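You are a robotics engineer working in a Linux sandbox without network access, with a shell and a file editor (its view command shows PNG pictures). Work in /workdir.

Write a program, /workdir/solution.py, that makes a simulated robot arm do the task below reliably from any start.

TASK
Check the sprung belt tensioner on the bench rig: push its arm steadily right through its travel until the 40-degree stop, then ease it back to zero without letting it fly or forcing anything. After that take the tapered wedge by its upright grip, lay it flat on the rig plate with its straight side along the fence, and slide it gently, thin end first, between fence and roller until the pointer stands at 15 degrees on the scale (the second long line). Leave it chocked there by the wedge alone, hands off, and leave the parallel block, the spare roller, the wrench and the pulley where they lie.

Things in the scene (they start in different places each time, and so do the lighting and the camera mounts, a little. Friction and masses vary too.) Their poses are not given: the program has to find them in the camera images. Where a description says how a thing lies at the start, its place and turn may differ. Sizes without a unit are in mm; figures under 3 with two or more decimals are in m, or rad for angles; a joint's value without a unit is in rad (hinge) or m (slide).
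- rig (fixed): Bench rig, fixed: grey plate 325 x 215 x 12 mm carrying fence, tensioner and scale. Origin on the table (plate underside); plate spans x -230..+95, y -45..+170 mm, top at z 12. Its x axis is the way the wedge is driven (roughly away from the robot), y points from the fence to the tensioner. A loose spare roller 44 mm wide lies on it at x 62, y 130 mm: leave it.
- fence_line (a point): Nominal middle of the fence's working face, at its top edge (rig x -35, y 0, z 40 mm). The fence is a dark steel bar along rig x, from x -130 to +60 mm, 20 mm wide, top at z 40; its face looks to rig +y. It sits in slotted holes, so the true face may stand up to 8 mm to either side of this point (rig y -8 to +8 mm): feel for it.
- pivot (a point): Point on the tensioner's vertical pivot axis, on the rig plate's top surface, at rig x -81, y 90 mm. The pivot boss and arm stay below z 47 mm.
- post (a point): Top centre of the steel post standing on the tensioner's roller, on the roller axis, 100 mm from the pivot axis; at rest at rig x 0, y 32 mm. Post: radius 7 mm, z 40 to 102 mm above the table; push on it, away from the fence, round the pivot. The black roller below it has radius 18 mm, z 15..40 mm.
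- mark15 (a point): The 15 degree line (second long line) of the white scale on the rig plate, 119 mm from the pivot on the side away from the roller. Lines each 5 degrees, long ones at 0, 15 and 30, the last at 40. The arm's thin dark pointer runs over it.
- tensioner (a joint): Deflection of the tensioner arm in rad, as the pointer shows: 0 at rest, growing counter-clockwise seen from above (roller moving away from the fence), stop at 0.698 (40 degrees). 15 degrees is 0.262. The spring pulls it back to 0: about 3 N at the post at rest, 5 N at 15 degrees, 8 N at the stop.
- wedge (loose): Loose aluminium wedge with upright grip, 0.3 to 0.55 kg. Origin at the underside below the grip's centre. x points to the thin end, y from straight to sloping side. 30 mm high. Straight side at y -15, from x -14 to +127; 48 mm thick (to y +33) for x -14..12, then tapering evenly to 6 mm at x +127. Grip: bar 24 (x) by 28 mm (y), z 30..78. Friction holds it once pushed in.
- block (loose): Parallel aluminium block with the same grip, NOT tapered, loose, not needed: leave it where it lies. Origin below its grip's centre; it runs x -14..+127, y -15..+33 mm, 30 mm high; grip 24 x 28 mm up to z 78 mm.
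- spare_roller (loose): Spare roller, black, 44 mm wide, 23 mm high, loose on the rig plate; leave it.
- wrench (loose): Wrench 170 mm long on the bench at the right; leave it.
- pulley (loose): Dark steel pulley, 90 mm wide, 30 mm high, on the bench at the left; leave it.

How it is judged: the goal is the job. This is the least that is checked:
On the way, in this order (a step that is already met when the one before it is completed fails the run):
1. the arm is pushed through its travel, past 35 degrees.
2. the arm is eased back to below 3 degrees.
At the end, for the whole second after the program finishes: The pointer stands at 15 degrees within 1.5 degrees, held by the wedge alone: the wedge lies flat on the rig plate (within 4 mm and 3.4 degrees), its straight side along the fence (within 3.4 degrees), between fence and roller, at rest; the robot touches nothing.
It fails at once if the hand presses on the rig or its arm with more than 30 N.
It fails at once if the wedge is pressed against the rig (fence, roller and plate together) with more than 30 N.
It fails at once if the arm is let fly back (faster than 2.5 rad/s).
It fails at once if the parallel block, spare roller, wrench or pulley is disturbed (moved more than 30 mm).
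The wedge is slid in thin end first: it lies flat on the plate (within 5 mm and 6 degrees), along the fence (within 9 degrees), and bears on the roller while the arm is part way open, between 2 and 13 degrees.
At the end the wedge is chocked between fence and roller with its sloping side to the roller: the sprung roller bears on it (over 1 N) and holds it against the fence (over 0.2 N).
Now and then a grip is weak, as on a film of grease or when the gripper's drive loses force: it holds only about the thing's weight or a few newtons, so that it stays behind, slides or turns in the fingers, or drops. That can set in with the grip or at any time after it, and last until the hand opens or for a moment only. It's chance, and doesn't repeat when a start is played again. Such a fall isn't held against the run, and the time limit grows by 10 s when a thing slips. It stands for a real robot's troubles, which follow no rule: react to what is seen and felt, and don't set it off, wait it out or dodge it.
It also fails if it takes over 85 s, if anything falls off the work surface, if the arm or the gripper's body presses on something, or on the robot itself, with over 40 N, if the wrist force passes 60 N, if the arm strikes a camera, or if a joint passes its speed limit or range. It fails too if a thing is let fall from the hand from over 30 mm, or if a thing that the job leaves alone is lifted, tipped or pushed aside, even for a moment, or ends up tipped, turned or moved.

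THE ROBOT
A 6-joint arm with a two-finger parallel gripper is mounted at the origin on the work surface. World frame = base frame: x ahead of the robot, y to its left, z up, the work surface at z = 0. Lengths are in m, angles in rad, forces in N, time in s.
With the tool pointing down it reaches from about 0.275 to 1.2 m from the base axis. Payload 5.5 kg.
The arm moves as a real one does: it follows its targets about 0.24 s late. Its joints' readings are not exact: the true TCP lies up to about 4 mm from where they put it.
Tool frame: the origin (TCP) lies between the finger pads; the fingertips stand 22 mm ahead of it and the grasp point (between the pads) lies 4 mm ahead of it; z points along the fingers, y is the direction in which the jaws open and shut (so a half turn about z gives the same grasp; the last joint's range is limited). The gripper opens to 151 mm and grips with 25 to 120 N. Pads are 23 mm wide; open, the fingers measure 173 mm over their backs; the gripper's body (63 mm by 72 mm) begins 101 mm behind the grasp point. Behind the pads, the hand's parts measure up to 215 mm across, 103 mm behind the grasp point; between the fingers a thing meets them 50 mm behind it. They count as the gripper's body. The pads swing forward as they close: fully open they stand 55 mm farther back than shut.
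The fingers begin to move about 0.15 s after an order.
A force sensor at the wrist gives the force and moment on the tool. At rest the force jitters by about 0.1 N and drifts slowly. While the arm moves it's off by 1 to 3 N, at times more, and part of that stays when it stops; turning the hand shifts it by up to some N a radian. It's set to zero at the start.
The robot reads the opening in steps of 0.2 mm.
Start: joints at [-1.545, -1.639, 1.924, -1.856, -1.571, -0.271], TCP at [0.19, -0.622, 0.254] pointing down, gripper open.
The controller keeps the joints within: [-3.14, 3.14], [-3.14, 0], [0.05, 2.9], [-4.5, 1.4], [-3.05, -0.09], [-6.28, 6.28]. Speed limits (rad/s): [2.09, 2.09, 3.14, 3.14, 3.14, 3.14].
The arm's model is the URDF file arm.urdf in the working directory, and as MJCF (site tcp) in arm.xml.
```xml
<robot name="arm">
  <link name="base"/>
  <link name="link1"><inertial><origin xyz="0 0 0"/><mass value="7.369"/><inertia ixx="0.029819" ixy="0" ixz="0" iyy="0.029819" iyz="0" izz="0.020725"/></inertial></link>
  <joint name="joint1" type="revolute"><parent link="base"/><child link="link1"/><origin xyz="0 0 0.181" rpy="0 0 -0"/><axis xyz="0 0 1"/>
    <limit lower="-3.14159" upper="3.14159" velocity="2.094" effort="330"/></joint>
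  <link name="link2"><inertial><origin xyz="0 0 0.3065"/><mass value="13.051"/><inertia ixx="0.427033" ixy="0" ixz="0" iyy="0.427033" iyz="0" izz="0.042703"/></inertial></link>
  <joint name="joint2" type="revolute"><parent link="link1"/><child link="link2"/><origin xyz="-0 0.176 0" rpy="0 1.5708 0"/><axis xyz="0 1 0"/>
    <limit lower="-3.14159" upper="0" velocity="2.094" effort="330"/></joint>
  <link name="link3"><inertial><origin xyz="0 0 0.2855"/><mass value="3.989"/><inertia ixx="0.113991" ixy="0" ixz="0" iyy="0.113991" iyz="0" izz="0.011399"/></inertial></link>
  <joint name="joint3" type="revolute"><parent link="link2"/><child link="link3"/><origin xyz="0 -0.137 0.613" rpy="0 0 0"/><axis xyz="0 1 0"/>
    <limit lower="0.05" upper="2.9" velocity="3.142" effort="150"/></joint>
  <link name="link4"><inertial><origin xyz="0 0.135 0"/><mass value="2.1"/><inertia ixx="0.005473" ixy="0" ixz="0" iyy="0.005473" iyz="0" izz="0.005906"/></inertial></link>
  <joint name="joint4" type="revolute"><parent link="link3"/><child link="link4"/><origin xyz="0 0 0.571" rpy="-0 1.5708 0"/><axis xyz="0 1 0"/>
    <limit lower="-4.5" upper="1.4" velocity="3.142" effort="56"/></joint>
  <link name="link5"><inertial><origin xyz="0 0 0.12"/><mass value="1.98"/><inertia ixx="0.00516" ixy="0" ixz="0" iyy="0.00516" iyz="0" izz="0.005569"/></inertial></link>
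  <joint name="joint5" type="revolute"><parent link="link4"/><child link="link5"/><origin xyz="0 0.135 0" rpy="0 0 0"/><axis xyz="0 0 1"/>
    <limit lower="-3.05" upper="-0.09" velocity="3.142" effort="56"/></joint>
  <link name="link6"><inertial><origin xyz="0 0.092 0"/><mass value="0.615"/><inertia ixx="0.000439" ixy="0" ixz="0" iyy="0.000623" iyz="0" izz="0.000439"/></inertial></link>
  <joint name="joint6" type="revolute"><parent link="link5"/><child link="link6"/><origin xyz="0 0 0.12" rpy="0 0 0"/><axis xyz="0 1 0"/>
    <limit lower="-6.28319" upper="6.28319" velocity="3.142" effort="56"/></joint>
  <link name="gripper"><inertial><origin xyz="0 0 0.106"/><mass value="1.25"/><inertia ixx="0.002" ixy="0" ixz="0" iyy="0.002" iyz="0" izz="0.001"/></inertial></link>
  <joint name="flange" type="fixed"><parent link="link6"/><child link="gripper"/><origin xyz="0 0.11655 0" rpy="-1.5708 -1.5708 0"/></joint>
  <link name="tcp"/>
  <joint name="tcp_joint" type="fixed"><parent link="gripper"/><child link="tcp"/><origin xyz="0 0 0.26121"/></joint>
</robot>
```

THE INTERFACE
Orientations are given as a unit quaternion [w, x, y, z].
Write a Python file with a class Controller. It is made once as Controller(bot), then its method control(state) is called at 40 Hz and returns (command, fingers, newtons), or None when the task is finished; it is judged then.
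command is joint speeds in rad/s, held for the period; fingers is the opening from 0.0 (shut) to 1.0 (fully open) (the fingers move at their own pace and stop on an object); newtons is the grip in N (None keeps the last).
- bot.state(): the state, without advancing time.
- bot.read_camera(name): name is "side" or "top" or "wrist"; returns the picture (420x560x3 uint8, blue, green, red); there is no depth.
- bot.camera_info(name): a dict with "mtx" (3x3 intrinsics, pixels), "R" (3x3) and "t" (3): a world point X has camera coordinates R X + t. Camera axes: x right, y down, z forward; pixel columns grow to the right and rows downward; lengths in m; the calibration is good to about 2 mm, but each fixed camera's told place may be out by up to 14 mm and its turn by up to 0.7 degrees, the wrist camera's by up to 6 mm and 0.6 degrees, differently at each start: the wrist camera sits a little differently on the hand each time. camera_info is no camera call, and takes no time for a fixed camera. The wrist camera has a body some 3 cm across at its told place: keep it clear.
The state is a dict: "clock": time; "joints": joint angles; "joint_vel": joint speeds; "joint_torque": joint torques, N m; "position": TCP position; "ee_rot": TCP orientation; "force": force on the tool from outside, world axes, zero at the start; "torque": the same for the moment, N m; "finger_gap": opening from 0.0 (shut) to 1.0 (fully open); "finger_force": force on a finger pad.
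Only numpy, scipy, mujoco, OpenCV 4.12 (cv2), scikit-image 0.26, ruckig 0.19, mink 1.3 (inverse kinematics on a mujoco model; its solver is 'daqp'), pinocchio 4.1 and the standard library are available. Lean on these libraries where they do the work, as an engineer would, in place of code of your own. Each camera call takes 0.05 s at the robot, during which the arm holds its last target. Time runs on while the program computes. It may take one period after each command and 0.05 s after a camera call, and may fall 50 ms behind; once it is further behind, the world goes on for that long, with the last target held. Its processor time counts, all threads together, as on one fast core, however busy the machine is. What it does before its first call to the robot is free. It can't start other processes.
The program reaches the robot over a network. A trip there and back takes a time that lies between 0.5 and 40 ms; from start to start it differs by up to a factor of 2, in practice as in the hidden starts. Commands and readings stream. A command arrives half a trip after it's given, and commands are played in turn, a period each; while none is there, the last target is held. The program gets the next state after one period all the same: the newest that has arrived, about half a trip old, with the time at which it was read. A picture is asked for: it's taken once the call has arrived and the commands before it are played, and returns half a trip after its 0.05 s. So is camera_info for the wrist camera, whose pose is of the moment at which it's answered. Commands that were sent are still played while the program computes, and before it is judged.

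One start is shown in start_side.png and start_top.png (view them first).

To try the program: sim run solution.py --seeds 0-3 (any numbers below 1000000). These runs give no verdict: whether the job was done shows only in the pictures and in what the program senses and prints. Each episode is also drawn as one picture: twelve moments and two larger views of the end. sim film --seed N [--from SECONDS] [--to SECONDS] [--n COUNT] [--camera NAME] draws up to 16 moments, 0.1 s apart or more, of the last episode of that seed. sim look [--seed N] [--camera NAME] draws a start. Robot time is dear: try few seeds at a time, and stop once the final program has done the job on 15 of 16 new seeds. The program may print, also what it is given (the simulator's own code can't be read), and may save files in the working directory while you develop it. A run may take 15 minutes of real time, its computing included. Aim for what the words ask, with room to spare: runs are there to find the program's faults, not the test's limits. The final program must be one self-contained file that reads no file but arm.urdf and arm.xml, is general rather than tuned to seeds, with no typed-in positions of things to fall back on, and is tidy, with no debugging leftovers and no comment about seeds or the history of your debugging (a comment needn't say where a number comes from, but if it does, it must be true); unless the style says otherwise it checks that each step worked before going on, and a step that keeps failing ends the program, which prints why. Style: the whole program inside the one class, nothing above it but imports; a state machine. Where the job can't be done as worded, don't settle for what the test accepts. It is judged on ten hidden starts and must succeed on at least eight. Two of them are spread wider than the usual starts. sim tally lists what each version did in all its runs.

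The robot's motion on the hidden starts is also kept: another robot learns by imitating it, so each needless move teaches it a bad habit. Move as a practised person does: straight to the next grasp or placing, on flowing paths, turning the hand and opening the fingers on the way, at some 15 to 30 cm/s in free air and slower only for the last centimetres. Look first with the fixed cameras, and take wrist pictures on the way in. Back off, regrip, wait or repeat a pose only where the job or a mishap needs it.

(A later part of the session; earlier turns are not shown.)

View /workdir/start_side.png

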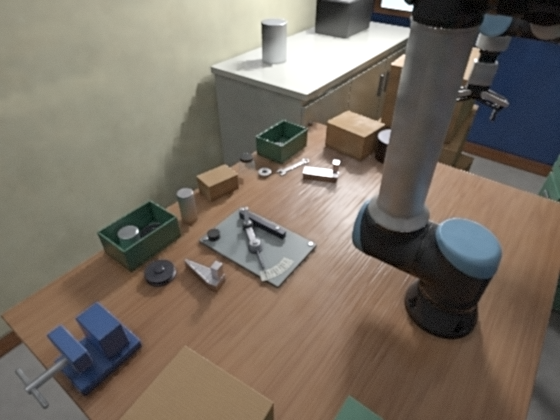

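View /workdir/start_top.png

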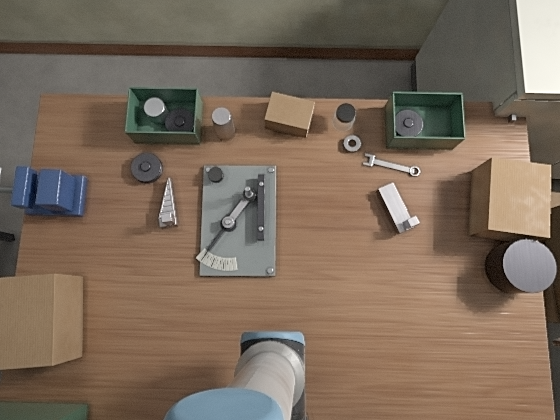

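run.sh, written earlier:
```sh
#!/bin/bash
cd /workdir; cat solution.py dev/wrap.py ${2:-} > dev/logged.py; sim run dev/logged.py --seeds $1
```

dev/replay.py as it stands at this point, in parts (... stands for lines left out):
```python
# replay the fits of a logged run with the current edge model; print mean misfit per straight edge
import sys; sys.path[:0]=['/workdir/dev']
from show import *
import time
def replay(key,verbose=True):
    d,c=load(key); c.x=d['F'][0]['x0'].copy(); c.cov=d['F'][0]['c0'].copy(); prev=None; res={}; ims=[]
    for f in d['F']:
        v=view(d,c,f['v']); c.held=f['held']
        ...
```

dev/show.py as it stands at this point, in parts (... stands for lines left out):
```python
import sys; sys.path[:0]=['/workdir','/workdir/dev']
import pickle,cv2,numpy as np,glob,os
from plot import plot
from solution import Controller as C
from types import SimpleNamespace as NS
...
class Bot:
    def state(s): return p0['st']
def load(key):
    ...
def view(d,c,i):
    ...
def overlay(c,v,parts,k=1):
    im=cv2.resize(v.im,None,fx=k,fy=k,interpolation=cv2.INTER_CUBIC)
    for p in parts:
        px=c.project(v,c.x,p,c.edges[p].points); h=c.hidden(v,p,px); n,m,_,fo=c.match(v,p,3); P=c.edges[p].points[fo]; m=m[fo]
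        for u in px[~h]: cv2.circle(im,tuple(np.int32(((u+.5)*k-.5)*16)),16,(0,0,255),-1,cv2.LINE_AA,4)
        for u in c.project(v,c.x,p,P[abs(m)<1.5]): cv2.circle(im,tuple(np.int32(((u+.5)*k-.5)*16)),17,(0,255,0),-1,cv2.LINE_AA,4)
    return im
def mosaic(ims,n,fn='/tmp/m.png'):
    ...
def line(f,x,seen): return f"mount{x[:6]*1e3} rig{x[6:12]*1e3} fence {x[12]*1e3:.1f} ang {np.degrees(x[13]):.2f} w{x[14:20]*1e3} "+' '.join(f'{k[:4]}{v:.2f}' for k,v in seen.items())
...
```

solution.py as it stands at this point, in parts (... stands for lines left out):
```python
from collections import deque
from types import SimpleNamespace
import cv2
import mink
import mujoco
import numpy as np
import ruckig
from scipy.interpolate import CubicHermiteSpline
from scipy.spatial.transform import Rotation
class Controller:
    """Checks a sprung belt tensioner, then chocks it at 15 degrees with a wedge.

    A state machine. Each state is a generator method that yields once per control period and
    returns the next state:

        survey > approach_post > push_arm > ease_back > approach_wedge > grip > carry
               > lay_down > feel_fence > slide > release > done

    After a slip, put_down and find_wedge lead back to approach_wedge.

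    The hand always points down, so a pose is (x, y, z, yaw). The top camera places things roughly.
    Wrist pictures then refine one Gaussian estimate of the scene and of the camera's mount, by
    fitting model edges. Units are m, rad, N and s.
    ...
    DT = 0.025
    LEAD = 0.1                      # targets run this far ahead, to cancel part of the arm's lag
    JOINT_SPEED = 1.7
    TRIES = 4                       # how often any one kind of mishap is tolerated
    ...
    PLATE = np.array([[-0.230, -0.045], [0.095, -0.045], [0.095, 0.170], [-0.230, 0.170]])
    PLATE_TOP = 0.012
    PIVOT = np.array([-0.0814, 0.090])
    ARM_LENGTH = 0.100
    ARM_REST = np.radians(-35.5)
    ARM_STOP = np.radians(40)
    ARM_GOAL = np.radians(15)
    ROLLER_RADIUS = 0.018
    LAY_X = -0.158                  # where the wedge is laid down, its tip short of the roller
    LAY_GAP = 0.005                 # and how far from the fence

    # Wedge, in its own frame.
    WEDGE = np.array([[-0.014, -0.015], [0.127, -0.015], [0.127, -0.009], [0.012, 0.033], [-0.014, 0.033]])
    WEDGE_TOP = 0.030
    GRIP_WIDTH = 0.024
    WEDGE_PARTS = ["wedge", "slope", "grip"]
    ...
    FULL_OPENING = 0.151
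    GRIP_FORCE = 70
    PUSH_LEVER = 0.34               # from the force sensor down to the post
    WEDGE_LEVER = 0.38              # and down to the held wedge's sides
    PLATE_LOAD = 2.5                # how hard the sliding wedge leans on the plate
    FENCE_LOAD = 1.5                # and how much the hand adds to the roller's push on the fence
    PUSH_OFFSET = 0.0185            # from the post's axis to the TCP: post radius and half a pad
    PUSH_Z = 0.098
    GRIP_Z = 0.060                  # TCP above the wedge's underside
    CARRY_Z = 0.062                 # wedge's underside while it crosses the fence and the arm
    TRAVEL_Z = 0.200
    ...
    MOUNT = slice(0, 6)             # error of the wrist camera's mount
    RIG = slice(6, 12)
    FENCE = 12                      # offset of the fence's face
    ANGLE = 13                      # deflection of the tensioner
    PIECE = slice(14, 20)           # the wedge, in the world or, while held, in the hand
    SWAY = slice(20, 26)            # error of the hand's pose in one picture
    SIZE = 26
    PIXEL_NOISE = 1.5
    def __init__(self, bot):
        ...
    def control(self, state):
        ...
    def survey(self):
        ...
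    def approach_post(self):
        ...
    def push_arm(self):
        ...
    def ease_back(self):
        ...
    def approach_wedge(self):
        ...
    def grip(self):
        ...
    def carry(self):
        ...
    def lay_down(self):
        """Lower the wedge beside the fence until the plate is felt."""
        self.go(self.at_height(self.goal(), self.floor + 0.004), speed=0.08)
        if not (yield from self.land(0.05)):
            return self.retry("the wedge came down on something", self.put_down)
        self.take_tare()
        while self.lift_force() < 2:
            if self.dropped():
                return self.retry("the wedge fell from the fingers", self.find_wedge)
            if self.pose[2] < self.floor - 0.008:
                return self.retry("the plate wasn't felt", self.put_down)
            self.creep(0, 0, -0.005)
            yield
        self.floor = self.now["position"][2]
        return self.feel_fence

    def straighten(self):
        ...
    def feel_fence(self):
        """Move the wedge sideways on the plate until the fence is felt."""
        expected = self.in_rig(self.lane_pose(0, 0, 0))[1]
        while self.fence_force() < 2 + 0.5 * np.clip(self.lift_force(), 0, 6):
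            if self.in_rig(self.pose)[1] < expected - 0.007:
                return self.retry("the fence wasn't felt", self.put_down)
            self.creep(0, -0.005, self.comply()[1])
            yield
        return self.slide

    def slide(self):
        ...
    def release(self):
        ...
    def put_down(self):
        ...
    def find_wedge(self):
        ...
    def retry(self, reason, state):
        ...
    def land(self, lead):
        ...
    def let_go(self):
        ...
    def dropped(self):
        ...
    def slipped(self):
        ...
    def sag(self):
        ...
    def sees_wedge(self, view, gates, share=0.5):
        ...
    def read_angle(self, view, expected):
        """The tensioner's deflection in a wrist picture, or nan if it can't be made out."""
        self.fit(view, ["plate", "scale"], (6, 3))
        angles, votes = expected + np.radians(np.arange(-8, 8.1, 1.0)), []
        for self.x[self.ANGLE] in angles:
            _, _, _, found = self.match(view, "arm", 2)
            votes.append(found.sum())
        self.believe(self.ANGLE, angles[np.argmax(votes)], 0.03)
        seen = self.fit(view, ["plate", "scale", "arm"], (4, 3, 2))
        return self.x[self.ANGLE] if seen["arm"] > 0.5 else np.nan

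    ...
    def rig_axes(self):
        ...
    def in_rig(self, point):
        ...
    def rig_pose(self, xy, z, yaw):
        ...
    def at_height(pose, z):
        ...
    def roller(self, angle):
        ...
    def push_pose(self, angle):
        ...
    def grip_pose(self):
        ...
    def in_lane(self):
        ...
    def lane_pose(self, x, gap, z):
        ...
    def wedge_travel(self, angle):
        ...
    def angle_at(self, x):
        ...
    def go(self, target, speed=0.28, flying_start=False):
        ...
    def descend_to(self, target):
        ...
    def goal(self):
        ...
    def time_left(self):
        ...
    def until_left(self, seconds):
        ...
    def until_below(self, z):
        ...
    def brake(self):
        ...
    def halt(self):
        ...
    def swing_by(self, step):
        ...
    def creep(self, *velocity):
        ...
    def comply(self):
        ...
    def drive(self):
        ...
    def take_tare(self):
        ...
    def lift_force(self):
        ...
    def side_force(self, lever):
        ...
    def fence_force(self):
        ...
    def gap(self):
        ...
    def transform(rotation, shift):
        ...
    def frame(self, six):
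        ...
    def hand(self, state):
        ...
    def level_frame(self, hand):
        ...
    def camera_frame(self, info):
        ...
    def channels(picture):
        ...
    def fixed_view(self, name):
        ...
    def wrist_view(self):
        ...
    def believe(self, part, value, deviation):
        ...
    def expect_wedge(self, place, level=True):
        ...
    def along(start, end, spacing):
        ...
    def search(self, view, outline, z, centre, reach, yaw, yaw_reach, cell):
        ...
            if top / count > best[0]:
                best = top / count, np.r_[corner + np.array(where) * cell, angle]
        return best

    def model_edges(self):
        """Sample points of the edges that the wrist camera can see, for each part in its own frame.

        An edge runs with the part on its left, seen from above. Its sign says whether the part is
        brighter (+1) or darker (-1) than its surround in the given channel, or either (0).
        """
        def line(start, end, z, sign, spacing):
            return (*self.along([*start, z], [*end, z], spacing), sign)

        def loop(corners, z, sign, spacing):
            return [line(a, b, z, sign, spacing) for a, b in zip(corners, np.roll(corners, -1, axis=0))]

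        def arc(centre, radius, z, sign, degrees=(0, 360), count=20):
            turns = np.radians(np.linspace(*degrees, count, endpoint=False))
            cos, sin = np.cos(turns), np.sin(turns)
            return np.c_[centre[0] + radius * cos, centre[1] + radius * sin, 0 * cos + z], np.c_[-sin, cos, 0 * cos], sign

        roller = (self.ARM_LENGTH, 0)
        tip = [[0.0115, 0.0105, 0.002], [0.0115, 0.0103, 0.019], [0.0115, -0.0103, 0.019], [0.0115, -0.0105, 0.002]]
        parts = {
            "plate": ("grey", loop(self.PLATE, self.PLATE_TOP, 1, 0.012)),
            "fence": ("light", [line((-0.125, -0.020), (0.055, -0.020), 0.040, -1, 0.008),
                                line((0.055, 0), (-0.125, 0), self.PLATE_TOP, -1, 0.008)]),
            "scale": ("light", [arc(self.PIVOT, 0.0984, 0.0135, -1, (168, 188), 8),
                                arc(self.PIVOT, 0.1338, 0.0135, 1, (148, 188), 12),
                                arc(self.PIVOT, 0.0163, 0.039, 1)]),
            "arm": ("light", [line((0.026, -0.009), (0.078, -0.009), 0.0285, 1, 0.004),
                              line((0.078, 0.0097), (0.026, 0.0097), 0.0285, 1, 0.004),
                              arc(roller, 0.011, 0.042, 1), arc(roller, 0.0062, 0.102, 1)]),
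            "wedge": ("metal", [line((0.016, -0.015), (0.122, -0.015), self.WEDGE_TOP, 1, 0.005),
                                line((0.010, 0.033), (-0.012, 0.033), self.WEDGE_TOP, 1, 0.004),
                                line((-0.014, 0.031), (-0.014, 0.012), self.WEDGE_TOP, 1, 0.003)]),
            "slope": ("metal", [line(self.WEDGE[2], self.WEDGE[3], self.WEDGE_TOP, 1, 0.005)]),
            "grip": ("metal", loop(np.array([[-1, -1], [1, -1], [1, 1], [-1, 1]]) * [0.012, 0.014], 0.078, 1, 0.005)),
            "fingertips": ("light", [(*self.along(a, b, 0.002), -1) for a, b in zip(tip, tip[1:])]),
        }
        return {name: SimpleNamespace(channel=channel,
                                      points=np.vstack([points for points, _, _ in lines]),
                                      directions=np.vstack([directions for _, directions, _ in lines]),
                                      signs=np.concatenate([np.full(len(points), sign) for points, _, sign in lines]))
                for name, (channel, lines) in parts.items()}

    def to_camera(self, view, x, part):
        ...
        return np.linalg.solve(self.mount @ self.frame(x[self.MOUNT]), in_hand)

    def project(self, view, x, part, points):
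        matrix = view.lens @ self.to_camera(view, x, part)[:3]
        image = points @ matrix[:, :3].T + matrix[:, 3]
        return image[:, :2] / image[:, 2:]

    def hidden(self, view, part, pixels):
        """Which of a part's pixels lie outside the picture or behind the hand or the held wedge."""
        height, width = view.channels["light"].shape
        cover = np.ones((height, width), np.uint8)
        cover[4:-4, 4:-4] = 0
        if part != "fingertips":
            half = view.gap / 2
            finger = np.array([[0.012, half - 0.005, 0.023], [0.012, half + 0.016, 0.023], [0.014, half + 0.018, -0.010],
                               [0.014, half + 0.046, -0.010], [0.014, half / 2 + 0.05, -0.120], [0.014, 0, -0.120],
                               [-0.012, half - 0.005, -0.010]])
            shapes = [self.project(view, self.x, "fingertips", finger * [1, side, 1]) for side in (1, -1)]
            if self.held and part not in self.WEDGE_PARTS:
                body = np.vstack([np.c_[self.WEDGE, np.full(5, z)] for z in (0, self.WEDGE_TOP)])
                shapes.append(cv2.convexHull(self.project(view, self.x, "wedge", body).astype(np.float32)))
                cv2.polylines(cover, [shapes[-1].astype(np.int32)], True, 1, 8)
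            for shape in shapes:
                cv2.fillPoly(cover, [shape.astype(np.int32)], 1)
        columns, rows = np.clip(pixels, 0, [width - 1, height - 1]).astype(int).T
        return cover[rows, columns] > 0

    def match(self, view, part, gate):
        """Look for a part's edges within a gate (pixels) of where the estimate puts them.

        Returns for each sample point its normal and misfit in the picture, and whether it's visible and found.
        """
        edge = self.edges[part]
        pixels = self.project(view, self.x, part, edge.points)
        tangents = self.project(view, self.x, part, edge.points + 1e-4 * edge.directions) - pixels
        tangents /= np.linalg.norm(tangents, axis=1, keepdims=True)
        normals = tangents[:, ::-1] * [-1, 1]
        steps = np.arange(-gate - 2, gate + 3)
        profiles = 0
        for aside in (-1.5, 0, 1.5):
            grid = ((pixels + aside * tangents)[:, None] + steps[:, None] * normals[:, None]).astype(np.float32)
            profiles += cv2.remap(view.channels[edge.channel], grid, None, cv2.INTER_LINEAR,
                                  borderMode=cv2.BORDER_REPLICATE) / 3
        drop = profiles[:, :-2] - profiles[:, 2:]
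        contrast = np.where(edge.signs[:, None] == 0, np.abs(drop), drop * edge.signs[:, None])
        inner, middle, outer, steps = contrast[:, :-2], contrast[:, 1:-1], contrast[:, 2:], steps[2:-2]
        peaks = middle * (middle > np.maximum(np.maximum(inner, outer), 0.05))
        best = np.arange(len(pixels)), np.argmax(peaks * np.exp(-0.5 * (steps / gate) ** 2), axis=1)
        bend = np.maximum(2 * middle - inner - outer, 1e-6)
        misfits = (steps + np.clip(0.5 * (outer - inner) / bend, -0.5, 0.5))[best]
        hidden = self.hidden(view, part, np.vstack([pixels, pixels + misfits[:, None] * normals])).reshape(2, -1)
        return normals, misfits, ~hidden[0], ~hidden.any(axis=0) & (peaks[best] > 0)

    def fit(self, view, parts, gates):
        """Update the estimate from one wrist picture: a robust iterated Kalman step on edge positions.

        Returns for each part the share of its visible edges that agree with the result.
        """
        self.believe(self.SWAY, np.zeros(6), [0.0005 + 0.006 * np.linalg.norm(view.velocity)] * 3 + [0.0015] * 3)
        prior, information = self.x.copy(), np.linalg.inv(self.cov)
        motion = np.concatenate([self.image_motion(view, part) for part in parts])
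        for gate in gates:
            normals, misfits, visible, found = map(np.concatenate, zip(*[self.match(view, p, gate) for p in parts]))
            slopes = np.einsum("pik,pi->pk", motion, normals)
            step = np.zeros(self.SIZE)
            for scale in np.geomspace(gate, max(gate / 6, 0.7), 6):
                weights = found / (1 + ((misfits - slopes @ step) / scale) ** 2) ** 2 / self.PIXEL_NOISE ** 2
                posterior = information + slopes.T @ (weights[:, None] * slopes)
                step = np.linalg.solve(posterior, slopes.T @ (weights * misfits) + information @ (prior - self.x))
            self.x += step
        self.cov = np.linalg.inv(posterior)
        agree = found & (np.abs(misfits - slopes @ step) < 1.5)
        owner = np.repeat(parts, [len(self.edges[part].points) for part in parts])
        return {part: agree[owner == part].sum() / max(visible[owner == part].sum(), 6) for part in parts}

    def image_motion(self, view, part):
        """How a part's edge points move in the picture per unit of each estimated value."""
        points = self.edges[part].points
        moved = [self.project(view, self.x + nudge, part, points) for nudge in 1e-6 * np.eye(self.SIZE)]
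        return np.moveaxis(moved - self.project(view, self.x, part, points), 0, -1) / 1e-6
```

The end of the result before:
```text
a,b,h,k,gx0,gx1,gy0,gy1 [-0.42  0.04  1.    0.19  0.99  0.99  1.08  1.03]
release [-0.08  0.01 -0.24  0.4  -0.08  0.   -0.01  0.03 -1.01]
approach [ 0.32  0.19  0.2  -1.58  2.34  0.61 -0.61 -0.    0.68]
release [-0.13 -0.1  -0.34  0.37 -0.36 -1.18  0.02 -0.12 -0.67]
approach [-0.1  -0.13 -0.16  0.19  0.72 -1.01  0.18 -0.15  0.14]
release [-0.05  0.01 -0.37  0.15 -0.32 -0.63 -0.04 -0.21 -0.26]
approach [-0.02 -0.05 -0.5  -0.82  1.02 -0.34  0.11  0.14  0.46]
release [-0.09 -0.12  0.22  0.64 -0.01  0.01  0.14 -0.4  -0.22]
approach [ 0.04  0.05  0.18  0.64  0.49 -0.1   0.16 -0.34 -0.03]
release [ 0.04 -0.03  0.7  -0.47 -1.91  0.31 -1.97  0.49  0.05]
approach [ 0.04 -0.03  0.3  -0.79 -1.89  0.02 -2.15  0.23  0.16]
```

```bash
cd /workdir; python3 - <<'E'
s=open('solution.py').read()
a=s.index('            "wedge": ("metal"'); b=s.index('            "fingertips": (')
s=s[:a]+'''            "wedge": ("metal", [line((0.016, -0.0153), (0.122, -0.0153), self.WEDGE_TOP, 1, 0.005),
                                line((0.010, 0.033), (-0.012, 0.033), self.WEDGE_TOP, 1, 0.004),
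                                line((-0.0131, 0.031), (-0.0131, 0.012), self.WEDGE_TOP, 1, 0.004),
                                line((0.1268, -0.014), (0.1268, -0.010), self.WEDGE_TOP, 1, 0.002)]),
            "slope": ("metal", [line((0.124, -0.0075), (0.014, 0.0327), self.WEDGE_TOP, 1, 0.005)]),
            "grip": ("metal", loop(np.array([[-1, -1], [1, -1], [1, 1], [-1, 1]]) * [0.011, 0.013], 0.078, 1, 0.004)),
'''+s[b:]
s=s.replace("        An edge runs with","        The dimensions are those of the outlines as they show in pictures, inside any chamfer.\n        An edge runs with")
s=s.replace("line((-0.125, -0.020), (0.055, -0.020), 0.040, -1, 0.008)","line((-0.125, -0.0195), (0.055, -0.0195), 0.040, -1, 0.008)")
open('solution.py','w').write(s)
E
cat > dev/replay.py <<'E'
import sys; sys.path[:0]=['/workdir/dev']
from show import *
import time
def replay(key):
    d,c=load(key); c.x=d['F'][0]['x0'].copy(); c.cov=d['F'][0]['c0'].copy(); ims=[]; done=set(); F=d['F']
    for k,f in enumerate(F):
        v=view(d,c,f['v']); P=list(f['parts']); t=time.process_time()
        if f['held'] and not c.held:
            c.seat=np.array([0,0,-.06,0,0,0]); c.believe(c.PIECE,c.seat,[.0005,.001,.001,.01,.005,.003])
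        if not f['held'] and 'wedge' in P and (c.held or v.state not in done): c.held=False; c.expect_wedge(f['x0'][[14,15,19]]); done.add(v.state)
        if 'wedge' in P or f['held']: c.held=f['held']
        elif v.state=='release': c.held=False; c.expect_wedge(f['x0'][[14,15,19]]); done.add(v.state)
        if 'wedge' in P: P=c.WEDGE_PARTS
        if 'fence' in P and 'arm' in P: P=['plate','scale','fence','arm']
        if v.state in('ease_back','slide','release') and 'plate' in P:
            if 'arm' not in P: continue
            c.read_angle(v,f['x0'][13]); P=['plate','scale','arm']; keep=c.x.copy(),c.cov.copy(); seen=c.fit(v,P,(2,)); c.x,c.cov=keep
            if v.state=='slide': seen['geo']=np.degrees(c.angle_at(c.in_rig(v.hand[:3,3])[0]))
        elif f['held'] and f['gates'][0]>10:
            keep=c.x.copy(),c.cov.copy(); c.believe(c.PIECE,c.x[c.PIECE],[0.001, 0.003, 0.01, 0.05, 0.03, 0.02]); seen=c.fit(v,P,f['gates'])
            print(f"{v.t:5.1f} free         ",(c.x[c.PIECE]-c.seat)*1e3,{k:round(float(x),2) for k,x in seen.items()}); c.x,c.cov=keep; continue
        else: seen=c.fit(v,P,f['gates'])
        sw=(v.hand[:3,:3]@c.x[20:23])@v.velocity/(v.velocity@v.velocity+1e-4)
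        if not f['held'] or v.state=='slide': print(f"{v.t:5.1f} {v.state[:10]:10} {(time.process_time()-t)*1e3:3.0f}",line(f,c.x,seen),f'dt {sw*1e3:.0f}')
        ims.append(overlay(c,v,P))
    return ims
if __name__=='__main__':
    for k in sys.argv[1:]: print(k); ims=replay(k)
    mosaic(ims[-16:],4)
E
python3 dev/replay.py 0.578 0.602_ 0.638_ 0.632_ 0.626_
```

```text
0.578
  2.5 approach_p   6 mount[-0.9 -3.3 -2.3  2.2 -0.7  0.1] rig[ 578.   -70.     0.     0.     0.  -273.7] fence 0.0 ang 0.00 w[ 474.  396.    0.    0.    0. -251.] fing1.00 dt 0
  2.9 approach_p  15 mount[-1.4 -3.9  1.   0.   1.4  1.8] rig[ 575.6  -69.9    2.8    0.6   -0.  -235.5] fence 0.0 ang 0.00 w[ 474.  396.    0.    0.    0. -251.] plat0.96 dt 0
  3.6 approach_p  43 mount[-2.3 -4.3  0.8 -2.   5.2  3.4] rig[ 576.   -70.9    2.6    1.6    0.2 -235.4] fence 3.4 ang -0.01 w[ 474.  396.    0.    0.    0. -251.] plat0.94 scal0.93 fenc0.87 arm0.95 dt 1
 11.8 ease_back  102 mount[-2.4 -4.5  0.7 -2.9  5.7  3.7] rig[ 576.   -71.1    2.5    1.8    0.1 -235.2] fence 3.4 ang 0.04 w[ 474.  396.    0.    0.    0. -251.] plat1.00 scal0.97 arm0.92 dt 1
 13.8 approach_w  29 mount[-2.3 -4.7  0.8 -3.5  5.6  3.8] rig[ 575.9  -71.1    2.6    1.6    0.4 -235.3] fence 3.4 ang 0.05 w[ 461.5  398.5    2.8    0.4   -0.2 -233.6] wedg1.00 slop1.00 grip0.88 dt 0
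 14.4 approach_w  27 mount[-2.3 -4.7  0.9 -3.5  5.4  3.9] rig[ 575.9  -71.1    2.7    1.6    0.4 -235.4] fence 3.4 ang 0.05 w[ 461.7  398.6    2.9    0.4   -0.3 -233.6] wedg0.88 slop1.00 grip0.96 dt 3
 16.4 free          [ 0.3 -0.1 -0.3 -6.8  4.5  2.8] {'wedge': 1.0, 'slope': 1.0, 'grip': 1.0}
 18.6 free          [ 1.  -1.1 -1.3 -9.9 10.4  1.3] {'wedge': 1.0, 'slope': 1.0, 'grip': 1.0}
 24.2 slide      109 mount[-1.9 -4.4  0.5 -2.7  3.6  6.7] rig[ 575.9  -70.9    2.8    2.2   -0.3 -238.3] fence 3.4 ang 10.17 w[  0.2   0.1 -60.1  -1.7   0.7   0.6] plat1.00 scal0.86 arm0.92 geo9.96 dt 1
 25.3 slide      110 mount[-1.9 -4.3  0.4 -2.2  3.7  6.8] rig[ 576.   -71.     2.7    2.2   -0.6 -238.4] fence 3.4 ang 14.95 w[  0.2   0.2 -60.1  -1.6   0.7   0.6] plat1.00 scal0.93 arm0.92 geo14.82 dt -3
 26.8 release     90 mount[-1.9 -4.3  0.4 -2.   3.5  6.8] rig[ 576.1  -71.     2.6    2.3   -0.7 -238.1] fence 3.4 ang 15.11 w[ 538.4  -42.9   14.6    0.     0.  -240.1] plat0.98 scal1.00 arm0.91 dt 2
0.602_
  2.9 approach_p   7 mount[-1.  -3.4 -1.5  2.3 -0.6  0.1] rig[ 602.   -16.     0.     0.     0.  -210.5] fence 0.0 ang 0.00 w[ 598.   328.     0.     0.     0.  -125.5] fing1.00 dt 0
  2.9 approach_p  15 mount[-1.3 -3.6  0.5  1.4  0.7  0.9] rig[ 595.1  -19.2    1.4    0.3    0.  -199. ] fence 0.0 ang 0.00 w[ 598.   328.     1.4    0.     0.  -125.5] plat1.00 dt 0
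  3.5 approach_p  50 mount[-0.6 -5.  -0.4 -4.5 -2.4 -1. ] rig[ 592.2  -18.1    0.7    0.4   -1.5 -200.3] fence -7.5 ang -0.01 w[ 598.   328.     0.7    0.     0.  -125.5] plat0.96 scal0.95 fenc0.97 arm0.95 dt -4
 10.9 ease_back  137 mount[-0.5 -5.2 -0.2 -5.4 -3.1 -1.3] rig[ 591.7  -18.2    0.9    0.4   -1.6 -201.1] fence -7.4 ang 0.04 w[ 598.   328.     0.9    0.     0.  -125.5] plat1.00 scal0.94 arm0.88 dt -2
 12.4 approach_w  27 mount[-0.4 -5.3  0.  -5.8 -3.4 -1.3] rig[ 591.6  -18.3    1.     0.2   -1.4 -201.1] fence -7.4 ang 0.05 w[ 583.   326.3    1.2    0.3   -0.3 -120.1] wedg1.00 slop1.00 grip0.92 dt 1
 12.9 approach_w  28 mount[-0.4 -5.2  0.1 -5.8 -3.7 -1.5] rig[ 591.6  -18.3    1.1    0.3   -1.3 -201. ] fence -7.4 ang 0.05 w[ 583.   326.2    1.4    0.2   -0.5 -122.2] wedg1.00 slop1.00 grip0.92 dt 4
 14.5 free          [ 0.3 -0.8  0.5  0.6  3.9 -3.2] {'wedge': 1.0, 'slope': 1.0, 'grip': 0.83}
 15.5 free          [ 0.5 -1.1 -0.6  2.5  0.2  0.1] {'wedge': 1.0, 'slope': 1.0, 'grip': 0.83}
 16.3 free          [ 0.9 -1.7 -0.9 -2.   6.1 -1.9] {'wedge': 0.95, 'slope': 0.96, 'grip': 1.0}
 22.4 slide      161 mount[-0.7 -5.1 -0.5 -4.3 -3.3 -3. ] rig[ 592.2  -17.9    1.2    0.6   -2.1 -199.5] fence -7.4 ang 9.91 w[  0.2  -0.6 -59.7   2.7  -0.3  -0.4] plat0.96 scal0.96 arm0.94 geo9.84 dt -3
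 23.2 slide      171 mount[-0.6 -5.1 -0.5 -4.4 -3.4 -3.1] rig[ 592.1  -17.9    1.1    0.7   -2.  -199.5] fence -7.4 ang 14.20 w[  0.2  -0.6 -59.7   2.7  -0.3  -0.4] plat0.95 scal0.75 arm0.88 geo14.16 dt 2
 23.6 slide      100 mount[-0.6 -5.1 -0.5 -4.3 -3.6 -3.1] rig[ 592.1  -18.     1.1    0.9   -2.1 -199.5] fence -7.4 ang 14.96 w[  0.2  -0.6 -59.7   2.8  -0.3  -0.4] plat0.91 scal0.70 arm0.92 geo14.85 dt 2
 24.9 release     90 mount[-0.4 -5.1 -0.6 -4.2 -4.1 -3.1] rig[ 592.1  -17.9    1.1    1.2   -1.9 -199.3] fence -7.4 ang 15.02 w[ 580.6   -8.    13.1    0.     0.  -198. ] plat0.83 scal0.81 arm0.94 dt 1
 24.9 release     28 mount[-0.4 -5.1 -0.6 -4.3 -4.4 -3.2] rig[ 592.1  -17.9    1.2    1.2   -1.7 -199.4] fence -7.4 ang 15.02 w[ 581.1   -8.3   13.4    0.1   -0.6 -198.5] wedg1.00 slop0.96 grip0.88 dt -6
0.638_
  2.6 approach_p   6 mount[ 0.3 -0.5 -2.   0.1  0.2  0.1] rig[ 638.  -112.     0.     0.     0.    42.1] fence 0.0 ang 0.00 w[ 510.   440.     0.     0.     0.  -188.2] fing1.00 dt 0
  2.6 approach_p  15 mount[-0.4 -0.8  1.4 -1.   2.9  1.5] rig[ 638.6 -102.4    3.1    0.4    0.4   48.9] fence 0.0 ang 0.00 w[ 510.   440.     3.1    0.     0.  -188.2] plat0.98 dt -0
  3.2 approach_p  42 mount[-0.4 -1.2  1.8 -2.7  2.8  1.4] rig[ 638.3 -102.3    3.4    0.8    0.1   47.8] fence -5.7 ang -0.01 w[ 510.   440.     3.4    0.     0.  -188.2] plat0.96 scal1.00 fenc0.70 arm0.94 dt 2
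 10.5 ease_back   99 mount[-0.4 -1.3  1.7 -3.2  2.9  1.4] rig[ 638.2 -102.3    3.3    1.     0.1   47.6] fence -5.7 ang -0.08 w[ 510.   440.     3.3    0.     0.  -188.2] plat1.00 scal0.94 arm0.82 dt 1
 12.9 approach_w  30 mount[-0.3 -1.4  1.8 -3.5  2.7  1.4] rig[ 638.2 -102.3    3.4    0.8    0.2   47.6] fence -5.7 ang -0.07 w[ 508.7  451.9    3.6    0.2   -0.1 -178.7] wedg1.00 slop1.00 grip1.00 dt 1
 13.3 approach_w  25 mount[-0.3 -1.4  1.8 -3.5  2.7  1.5] rig[ 638.1 -102.3    3.5    0.8    0.2   47.5] fence -5.7 ang -0.07 w[ 508.9  452.1    3.7    0.3   -0.1 -179.1] wedg1.00 slop1.00 grip0.96 dt 3
 14.9 free          [ 0.4 -0.2 -0.5 -1.9  2.1  0.9] {'wedge': 1.0, 'slope': 1.0, 'grip': 0.83}
 16.8 free          [ 0.6 -0.9 -1.5 -0.8  6.9  1.6] {'wedge': 1.0, 'slope': 1.0, 'grip': 1.0}
 17.6 free          [ 0.7 -1.4 -1.5 -5.9 12.8  0.6] {'wedge': 0.91, 'slope': 1.0, 'grip': 1.0}
 23.5 slide      100 mount[-0.2 -1.1  0.9 -2.6  1.7  3.1] rig[ 638.3 -101.9    3.9    1.2   -0.3   45.7] fence -5.7 ang 10.13 w[  0.3  -0.1 -60.2   1.7   1.2   0.3] plat0.92 scal0.86 arm0.90 geo9.95 dt 1
 24.3 slide      105 mount[-0.1 -1.1  0.9 -2.4  1.7  3. ] rig[ 638.2 -101.9    3.8    1.2   -0.5   45.8] fence -5.7 ang 14.49 w[  0.3  -0.1 -60.2   1.9   1.2   0.3] plat0.90 scal0.80 arm0.92 geo14.31 dt 3
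 24.6 slide      104 mount[-0.1 -1.   0.9 -2.1  1.6  3. ] rig[ 638.2 -101.9    3.8    1.3   -0.6   45.8] fence -5.7 ang 15.01 w[  0.3  -0.1 -60.2   2.1   1.3   0.3] plat0.86 scal0.80 arm0.92 geo14.82 dt 2
 25.8 release     92 mount[-0.1 -0.9  0.9 -1.7  1.4  3.1] rig[ 638.3 -101.9    3.7    1.5   -0.9   46. ] fence -5.7 ang 15.04 w[619.7 -93.5  15.7   0.    0.   45.5] plat0.97 scal1.00 arm0.94 dt 4
 25.8 release     27 mount[-0.  -0.9  0.9 -1.6  1.2  3. ] rig[ 638.2 -101.9    3.8    1.5   -0.7   45.9] fence -5.7 ang 15.04 w[619.8 -93.4  15.9  -0.2  -0.5  47. ] wedg1.00 slop1.00 grip0.92 dt -4
0.632_
  2.9 approach_p   6 mount[ 0.2  1.8 -2.1 -1.5  0.2  0.1] rig[ 632.    -4.     0.     0.     0.  -210.5] fence 0.0 ang 0.00 w[ 538. -352.    0.    0.    0.    0.] fing1.00 dt 0
  2.9 approach_p  14 mount[-0.   1.5 -1.  -2.4  1.1  0.7] rig[ 643.6   -4.9    0.8    0.2    0.  -195.8] fence 0.0 ang 0.00 w[ 538.  -352.     0.8    0.     0.     0. ] plat1.00 dt -0
  3.5 approach_p  41 mount[-0.5  1.2 -1.5 -3.7  3.1  2.1] rig[ 644.2   -5.5    0.4    0.9    0.1 -197.8] fence -5.3 ang -0.01 w[ 538.  -352.     0.4    0.     0.     0. ] plat0.96 scal1.00 fenc0.93 arm0.94 dt -1
 10.8 ease_back   91 mount[-0.6  1.1 -1.7 -4.4  3.5  2.5] rig[ 644.3   -5.7    0.3    1.     0.  -198.1] fence -5.3 ang -0.00 w[ 538.  -352.     0.3    0.     0.     0. ] plat1.00 scal0.94 arm0.94 dt 2
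 12.5 approach_w  30 mount[-0.4  1.1 -1.6 -4.1  2.9  2.2] rig[ 644.3   -5.6    0.3    1.3    0.2 -198. ] fence -5.3 ang -0.01 w[ 553.2 -357.7    0.4   -0.1   -0.6  -13. ] wedg1.00 slop1.00 grip1.00 dt 1
 13.0 approach_w  33 mount[-0.3  1.2 -1.5 -3.9  2.3  2.2] rig[ 644.3   -5.5    0.3    1.6    0.4 -198.2] fence -5.3 ang -0.01 w[ 552.8 -357.6    0.5   -0.2   -0.9  -12. ] wedg1.00 slop1.00 grip0.88 dt 2
 14.6 free          [ 0.5  0.  -0.9 -9.  12.9  0.1] {'wedge': 0.91, 'slope': 1.0, 'grip': 1.0}
 15.9 free          [  0.8  -0.8  -0.7 -19.7   9.5   3. ] {'wedge': 1.0, 'slope': 1.0, 'grip': 1.0}
 16.7 free          [  1.   -0.9  -0.1 -24.5  13.8   2.5] {'wedge': 1.0, 'slope': 1.0, 'grip': 1.0}
 22.4 slide      102 mount[-0.1  1.7 -2.3 -1.6  0.7  5.2] rig[ 645.    -5.1    0.8    2.4   -0.8 -201.7] fence -5.3 ang 9.60 w[  0.3   0.5 -60.2  -4.2   0.8   0.5] plat0.96 scal1.00 arm0.90 geo9.71 dt -4
 23.2 slide      101 mount[-0.1  1.8 -2.4 -1.4  0.6  5.2] rig[ 645.    -5.2    0.7    2.5   -0.9 -201.9] fence -5.3 ang 14.22 w[  0.3   0.5 -60.1  -4.1   0.7   0.5] plat0.95 scal0.80 arm0.92 geo14.47 dt -5
 23.5 slide      133 mount[-0.   1.8 -2.4 -1.3  0.6  5.3] rig[ 645.1   -5.2    0.6    2.5   -1.  -202. ] fence -5.3 ang 14.78 w[  0.3   0.5 -60.1  -4.1   0.7   0.5] plat0.95 scal0.65 arm0.92 geo15.04 dt -3
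 24.8 release     89 mount[ 0.   1.8 -2.5 -1.3  0.3  5.3] rig[ 645.1   -5.2    0.7    2.8   -0.8 -201.8] fence -5.3 ang 15.03 w[ 629.1    7.6   12.7    0.     0.  -200.5] plat0.97 scal0.97 arm0.92 dt 1
 24.8 release     27 mount[ 0.1  1.8 -2.5 -1.2 -0.1  5.2] rig[ 645.1   -5.1    0.7    2.9   -0.6 -201.9] fence -5.3 ang 15.03 w[ 630.     7.2   12.8   -0.2   -0.7 -201.6] wedg1.00 slop1.00 grip0.88 dt -4
0.626_
  3.2 approach_p  10 mount[ 3.4 -2.2 -1.8  1.5  2.3  0. ] rig[626.   98.    0.    0.    0.  210.5] fence 0.0 ang 0.00 w[ 522. -392.    0.    0.    0. -251.] fing1.00 dt 0
  3.2 approach_p  25 mount[ 3.2 -2.6  0.1 -0.   3.   0.6] rig[642.8  81.7   1.8   0.3   0.1 235.2] fence 0.0 ang 0.00 w[ 522.  -392.     1.8    0.     0.  -251. ] plat0.93 dt 0
  3.8 approach_p  64 mount[ 3.8 -3.   0.7 -1.5  0.5  0.3] rig[642.8  81.3   2.4   0.4  -0.6 235.1] fence -1.8 ang -0.01 w[ 522.  -392.     2.4    0.     0.  -251. ] plat0.96 scal1.00 fenc0.93 arm0.94 dt 2
 11.0 ease_back   91 mount[ 4.  -3.   1.  -1.6 -0.2  0.3] rig[642.8  81.1   2.8   0.2  -0.8 235.4] fence -1.7 ang -0.06 w[ 522.  -392.     2.8    0.     0.  -251. ] plat1.00 scal0.97 arm0.94 dt -3
 13.1 approach_w  28 mount[ 4.  -3.   1.1 -1.5 -0.3  0.2] rig[642.8  81.1   2.8   0.3  -0.8 235.4] fence -1.7 ang -0.06 w[ 535.1 -419.3    2.9   -0.    -0.  -216.2] wedg1.00 slop1.00 grip0.88 dt 1
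 13.6 approach_w  25 mount[ 4.  -2.9  1.1 -1.4 -0.5  0.3] rig[642.8  81.1   2.8   0.3  -0.8 235.3] fence -1.7 ang -0.07 w[ 534.8 -419.4    2.9   -0.1   -0.1 -216.5] wedg0.94 slop1.00 grip0.83 dt 1
 15.2 free          [ -0.5  -0.6  -0.2  -5.1 -15.9   7.4] {'wedge': 1.0, 'slope': 1.0, 'grip': 0.5}
 16.8 free          [ -0.4  -0.4  -0.6   4.5 -14.8   6.5] {'wedge': 1.0, 'slope': 1.0, 'grip': 1.0}
 17.6 free          [ -0.5  -0.5  -1.    6.2 -12.    5.3] {'wedge': 0.77, 'slope': 1.0, 'grip': 1.0}
 23.2 slide      144 mount[ 4.1 -2.8 -0.1 -0.6 -0.4  1.4] rig[643.3  81.5   3.3   0.8  -1.5 233.7] fence -1.7 ang 9.84 w[ -0.3  -0.3 -60.    2.1  -0.9   0.3] plat1.00 scal1.00 arm0.92 geo9.85 dt -1
 24.4 slide      114 mount[ 4.2 -2.8 -0.2 -0.7 -0.7  1.6] rig[643.3  81.4   3.2   1.1  -1.4 233.2] fence -1.7 ang 17.10 w[ -0.3  -0.3 -60.    2.   -1.    0.2] plat0.95 scal1.00 arm0.92 geo17.08 dt -1
 25.7 release     88 mount[ 4.2 -2.8 -0.2 -0.5 -1.1  1.6] rig[643.3  81.4   3.1   1.5  -1.4 233.1] fence -1.7 ang 17.27 w[622.8  89.9  15.1   0.    0.  232.6] plat0.97 scal1.00 arm0.89 dt 5
 25.7 release     26 mount[ 4.2 -2.8 -0.2 -0.5 -1.1  1.6] rig[643.3  81.4   3.1   1.5  -1.4 233.1] fence -1.7 ang 17.27 w[622.6  89.9  15.1   0.1   0.  236.7] wedg0.94 slop1.00 grip0.88 dt -0
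```

```bash
cd /workdir; python3 - <<'E'
s=open('solution.py').read()
def rep(a,b):
    global s
    assert s.count(a)==1,(a,s.count(a)); s=s.replace(a,b)
a=s.index('    def hidden(self'); b=s.index('    def match(self')
s=s[:a]+'''    def covers(self, view, parts):
        """For each part, a mask of the picture's rim and of what the hand or the held wedge hides of it."""
        rim = np.pad(np.zeros(np.subtract(view.channels["light"].shape, 8), np.uint8), 4, constant_values=1)
        half = view.gap / 2
        finger = np.array([[0.012, half - 0.005, 0.023], [0.012, half + 0.016, 0.023], [0.014, half + 0.018, -0.010],
                           [0.014, half + 0.046, -0.010], [0.014, half / 2 + 0.05, -0.120], [0.014, 0, -0.120],
                           [-0.012, half - 0.005, -0.010]])
        hand = rim.copy()
        for side in (1, -1):
            cv2.fillPoly(hand, [self.project(view, self.x, "fingertips", finger * [1, side, 1]).astype(np.int32)], 1)
        load = hand.copy()
        if self.held:
            top = self.project(view, self.x, "wedge", np.c_[self.WEDGE, np.full(5, self.WEDGE_TOP)]).astype(np.int32)
            cv2.polylines(cv2.fillPoly(load, [top], 1), [top], True, 1, 8)
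        return {part: rim if part == "fingertips" else hand if part in self.WEDGE_PARTS else load for part in parts}

'''+s[b:]
rep('def match(self, view, part, gate):','def match(self, view, part, gate, cover):')
rep('''        hidden = self.hidden(view, part, np.vstack([pixels, pixels + misfits[:, None] * normals])).reshape(2, -1)
''','''        spots = np.clip([pixels, pixels + misfits[:, None] * normals], 0, np.subtract(cover.shape[::-1], 1)).astype(int)
        hidden = cover[spots[..., 1], spots[..., 0]] > 0
''')
rep('''        for gate in gates:
            normals, misfits, visible, found = map(np.concatenate, zip(*[self.match(view, p, gate) for p in parts]))
''','''        covers = self.covers(view, parts)
        for gate in gates:
            matches = [self.match(view, part, gate, covers[part]) for part in parts]
            normals, misfits, visible, found = map(np.concatenate, zip(*matches))
''')
a=s.index('        self.fit(view, ["plate", "scale"], (6, 3))'); b=s.index('        return self.x[self.ANGLE] if')
s=s[:a]+'''        self.x[self.SWAY] = 0
        cover = self.covers(view, ["arm"])["arm"]
        votes = {}
        for angle in expected + np.radians(np.arange(-9, 9.1, 1.5)):
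            self.x[self.ANGLE] = angle
            votes[angle] = self.match(view, "arm", 2, cover)[3].sum()
        self.believe(self.ANGLE, max(votes, key=votes.get), 0.03)
        seen = self.fit(view, ["plate", "scale", "arm"], (5, 3, 2))
'''+s[b:]
rep('if seen["arm"] > 0.5 else','if min(seen.values()) > 0.55 else')
rep('''        moved = [self.project(view, self.x + nudge, part, points) for nudge in 1e-6 * np.eye(self.SIZE)]
        return np.moveaxis(moved - self.project(view, self.x, part, points), 0, -1) / 1e-6
''','''        unrelated = self.RIG if part in self.WEDGE_PARTS else self.PIECE
        base = self.project(view, self.x, part, points)
        motion = np.zeros((len(points), 2, self.SIZE))
        for index in np.delete(np.arange(self.SIZE), unrelated):
            nudged = self.x.copy()
            nudged[index] += 1e-6
            motion[..., index] = (self.project(view, nudged, part, points) - base) / 1e-6
        return motion
''')
rep('''            self.creep(0, 0, -0.005)
            yield
        self.floor = self.now["position"][2]
''','''            self.creep(0, 0, -0.004)
            yield
        self.halt()
        self.floor = self.pose[2]
''')
rep('while self.lift_force() < 2:','while self.lift_force() < 1.8:')
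rep('self.floor + 0.004), speed=0.08)','self.floor + 0.003), speed=0.08)')
rep('''            self.creep(0, -0.005, self.comply()[1])
            yield
''','''            self.creep(0, -0.005, self.comply()[1])
            yield
        self.halt()
''')
rep("while self.fence_force() < 2 + 0.5 * np.clip(self.lift_force(), 0, 6):","while self.fence_force() < 1.5 + 0.5 * np.clip(self.lift_force(), 1, 4):")
rep("LAY_GAP = 0.005 ","LAY_GAP = 0.004 ")
open('solution.py','w').write(s)
s=open('dev/show.py').read()
s=s.replace("h=c.hidden(v,p,px); n,m,_,fo=c.match(v,p,3);","n,m,h,fo=c.match(v,p,3,c.covers(v,[p])[p]); h=~h;")
open('dev/show.py','w').write(s)
E
cat > dev/sum.py <<'E'
# per-run summary + rectified crop of the needle on the scale from the last picture
import sys; sys.path[:0]=['/workdir/dev']
from show import *
ims=[]
for fn in sorted(glob.glob('/workdir/data/run_*.pkl'),key=os.path.getmtime)[-int(sys.argv[1]):]:
    key=fn.split('run_')[1][:-4]; d,c=load(key); L=d['L']; c.x=L[-1]['x']; R=c.rig_axes()
    g=lambda k:np.array([l['st'][k] for l in L]); S=np.array([l['state'] for l in L]); T=np.array([l['tare'] for l in L])
    F=(g('force')-T[:,:3])@R; M=(g('torque')-T[:,3:])@R; P=(g('position')-c.x[6:9])@R*1e3; o=key
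    k=np.isin(S,['push_arm','ease_back']); o+=f" push {np.linalg.norm(F[k],axis=1).max():.0f}"
    for n in('feel_fence','slide'):
        k=S==n
        if k.any(): o+=f" | {n[:5]} Fz {F[k,2].min():.1f}..{F[k,2].max():.1f} Fy {M[k,0].min()/.38:.1f}..{M[k,0].max()/.38:.1f}"
    if k.any(): i=np.where(k)[0]; o+=f" end Fy {M[i[-1],0]/.38:.1f} Fx {F[i[-1],0]:.1f} Mz {M[i[-1],2]:.2f} gap {P[i[0],1]-15-c.x[12]*1e3+L[i[0]]['x'][15]*1e3:.1f} dz {P[i[-1],2]-P[i[0],2]:.1f}"
    k=np.isin(S,['carry','lay_down','feel_fence','slide']); 
    if k.any(): o+=f" ff {g('finger_force')[k].min():.0f}"
    mn={}
    for f in d['F']:
        for p,x in f['seen'].items(): mn[p]=min(mn.get(p,1),x)
    print(o,f"fence {c.x[12]*1e3:.0f} dt {max(f['dt'] for f in d['F'])*1e3:.0f}",' '.join(f'{p[:3]}{x:.1f}' for p,x in mn.items()))
    f=d['F'][-1]; v=view(d,c,f['v']); c.x=f['x']; c.held=False
    T=c.to_camera(v,c.x,'plate')@c.frame([*c.PIVOT,0,0,0,c.ARM_REST+c.ARM_GOAL]); r=.0002
    H=v.lens@np.c_[T[:3,0]*r,-T[:3,1]*r,T[:3]@[-.137,.0195,.014,1]]
    im=cv2.warpPerspective(v.im,H,(280,195),flags=cv2.INTER_CUBIC|cv2.WARP_INVERSE_MAP); cv2.putText(im,key,(150,15),0,.5,(0,255,255))
    ims.append(np.hstack([im,cv2.resize(v.im[:300],(364,195),interpolation=cv2.INTER_AREA)]))
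mosaic(ims,3 if len(ims)>4 else 2,'/tmp/z.png')
E
dev/run.sh 5-12 | grep -v drawn; python3 dev/sum.py 8
```

View /tmp/z.png

```text
seed 5: ran (25.72 s, 0.12 s of it while the program computed)
  peaks (forces smoothed over 0.04 s; joint_speed as a share of its limit): {'wrist_N': 13.28, 'joint_speed': 0.26}
  printed:
    Done: the wedge holds the pointer at 14.5 degrees.
    log 0.608_-0.076
seed 6: ran (24.73 s, 0.23 s of it while the program computed)
  peaks (forces smoothed over 0.04 s; joint_speed as a share of its limit): {'wrist_N': 11.55, 'joint_speed': 0.27}
  printed:
    Done: the wedge holds the pointer at 14.7 degrees.
    log 0.596_-0.052
seed 7: ran (26.63 s, 0.15 s of it while the program computed)
  peaks (forces smoothed over 0.04 s; joint_speed as a share of its limit): {'wrist_N': 13.04, 'joint_speed': 0.3}
  printed:
    Done: the wedge holds the pointer at 14.8 degrees.
    log 0.608_0.104
seed 8: ran (25.42 s, 0.08 s of it while the program computed)
  peaks (forces smoothed over 0.04 s; joint_speed as a share of its limit): {'wrist_N': 12.5, 'joint_speed': 0.36}
  printed:
    Done: the wedge holds the pointer at 14.8 degrees.
    log 0.686_-0.100
seed 9: ran (39.63 s, 0.27 s of it while the program computed)
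  peaks (forces smoothed over 0.04 s; joint_speed as a share of its limit): {'wrist_N': 13.75, 'joint_speed': 0.37}
  printed:
    At 16.0 s the wedge slipped in the fingers; trying again.
    Done: the wedge holds the pointer at 14.8 degrees.
    log 0.668_-0.064
seed 10: ran (23.7 s, 0.13 s of it while the program computed)
  peaks (forces smoothed over 0.04 s; joint_speed as a share of its limit): {'wrist_N': 13.98, 'joint_speed': 0.4}
  printed:
    Done: the wedge holds the pointer at 15.0 degrees.
    log 0.680_-0.154
seed 11: ran (28.88 s, 0.22 s of it while the program computed)
  peaks (forces smoothed over 0.04 s; joint_speed as a share of its limit): {'wrist_N': 12.09, 'joint_speed': 0.35}
  printed:
    At 13.2 s the wedge isn't where it was seen; trying again.
    Done: the wedge holds the pointer at 14.8 degrees.
    log 0.500_0.056
seed 12: ran (25.29 s, 0.15 s of it while the program computed)
  peaks (forces smoothed over 0.04 s; joint_speed as a share of its limit): {'wrist_N': 12.64, 'joint_speed': 0.48}
  printed:
    Done: the wedge holds the pointer at 14.6 degrees.
    log 0.686_0.002
8 run
0.596_-0.052 push 13 | feel_ Fz 1.2..7.8 Fy 0.1..1.9 | slide Fz 1.4..9.7 Fy 0.1..5.5 end Fy 1.1 Fx -7.3 Mz 0.09 gap 1.0 dz 0.5 ff 70 fence -3 dt 46 fin1.0 pla0.9 sca0.9 fen1.0 arm0.9 wed0.7 slo1.0 gri0.3
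0.608_-0.076 push 14 | feel_ Fz 1.9..3.6 Fy 0.2..2.4 | slide Fz 1.8..6.8 Fy 0.4..5.6 end Fy 1.3 Fx -6.6 Mz 0.20 gap -0.2 dz 0.7 ff 70 fence -7 dt 45 fin1.0 pla0.8 sca0.8 fen1.0 arm0.8 wed0.8 slo0.7 gri0.7
0.686_-0.100 push 12 | feel_ Fz 2.1..3.9 Fy 0.2..1.2 | slide Fz 2.1..5.8 Fy 0.4..4.7 end Fy 1.3 Fx -7.1 Mz 0.08 gap 0.0 dz 0.7 ff 70 fence -2 dt 39 fin1.0 pla0.9 sca0.8 fen0.8 arm0.9 wed0.9 slo0.6 gri0.3
0.608_0.104 push 14 | feel_ Fz 1.7..8.3 Fy -0.9..2.2 | slide Fz 1.2..8.8 Fy -1.1..4.8 end Fy 0.7 Fx -5.7 Mz -0.17 gap 1.6 dz 0.4 ff 70 fence 5 dt 51 fin1.0 pla0.8 sca0.8 fen0.9 arm0.9 wed0.5 slo1.0 gri0.7
0.680_-0.154 push 15 | feel_ Fz 1.9..7.6 Fy -0.0..2.0 | slide Fz 1.8..8.8 Fy 0.1..5.1 end Fy 1.0 Fx -5.5 Mz -0.08 gap 0.5 dz 0.5 ff 70 fence 5 dt 52 fin1.0 pla1.0 sca0.8 fen0.8 arm0.9 wed0.8 slo1.0 gri0.7
0.686_0.002 push 13 | feel_ Fz 1.3..7.1 Fy -0.3..2.2 | slide Fz 1.7..7.2 Fy -0.2..4.6 end Fy 0.9 Fx -5.6 Mz 0.03 gap 1.0 dz 0.5 ff 70 fence -6 dt 56 fin1.0 pla0.9 sca0.8 fen1.0 arm0.7 wed0.8 slo0.9 gri0.3
0.500_0.056 push 13 | feel_ Fz 2.0..8.0 Fy -1.0..1.7 | slide Fz 1.4..7.0 Fy -1.1..4.2 end Fy 1.0 Fx -6.6 Mz -0.01 gap 0.3 dz 0.4 ff 70 fence -6 dt 56 fin0.9 pla0.9 sca0.8 fen0.9 arm0.9 wed0.5 slo1.0 gri0.7
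0.668_-0.064 push 15 | feel_ Fz 0.2..3.8 Fy -0.2..2.0 | slide Fz -0.1..9.2 Fy -0.2..6.0 end Fy 1.2 Fx -7.0 Mz -0.18 gap 0.2 dz 0.3 ff 70 fence 7 dt 48 fin1.0 pla1.0 sca0.9 fen0.9 arm0.9 wed0.6 slo0.7 gri0.4
```

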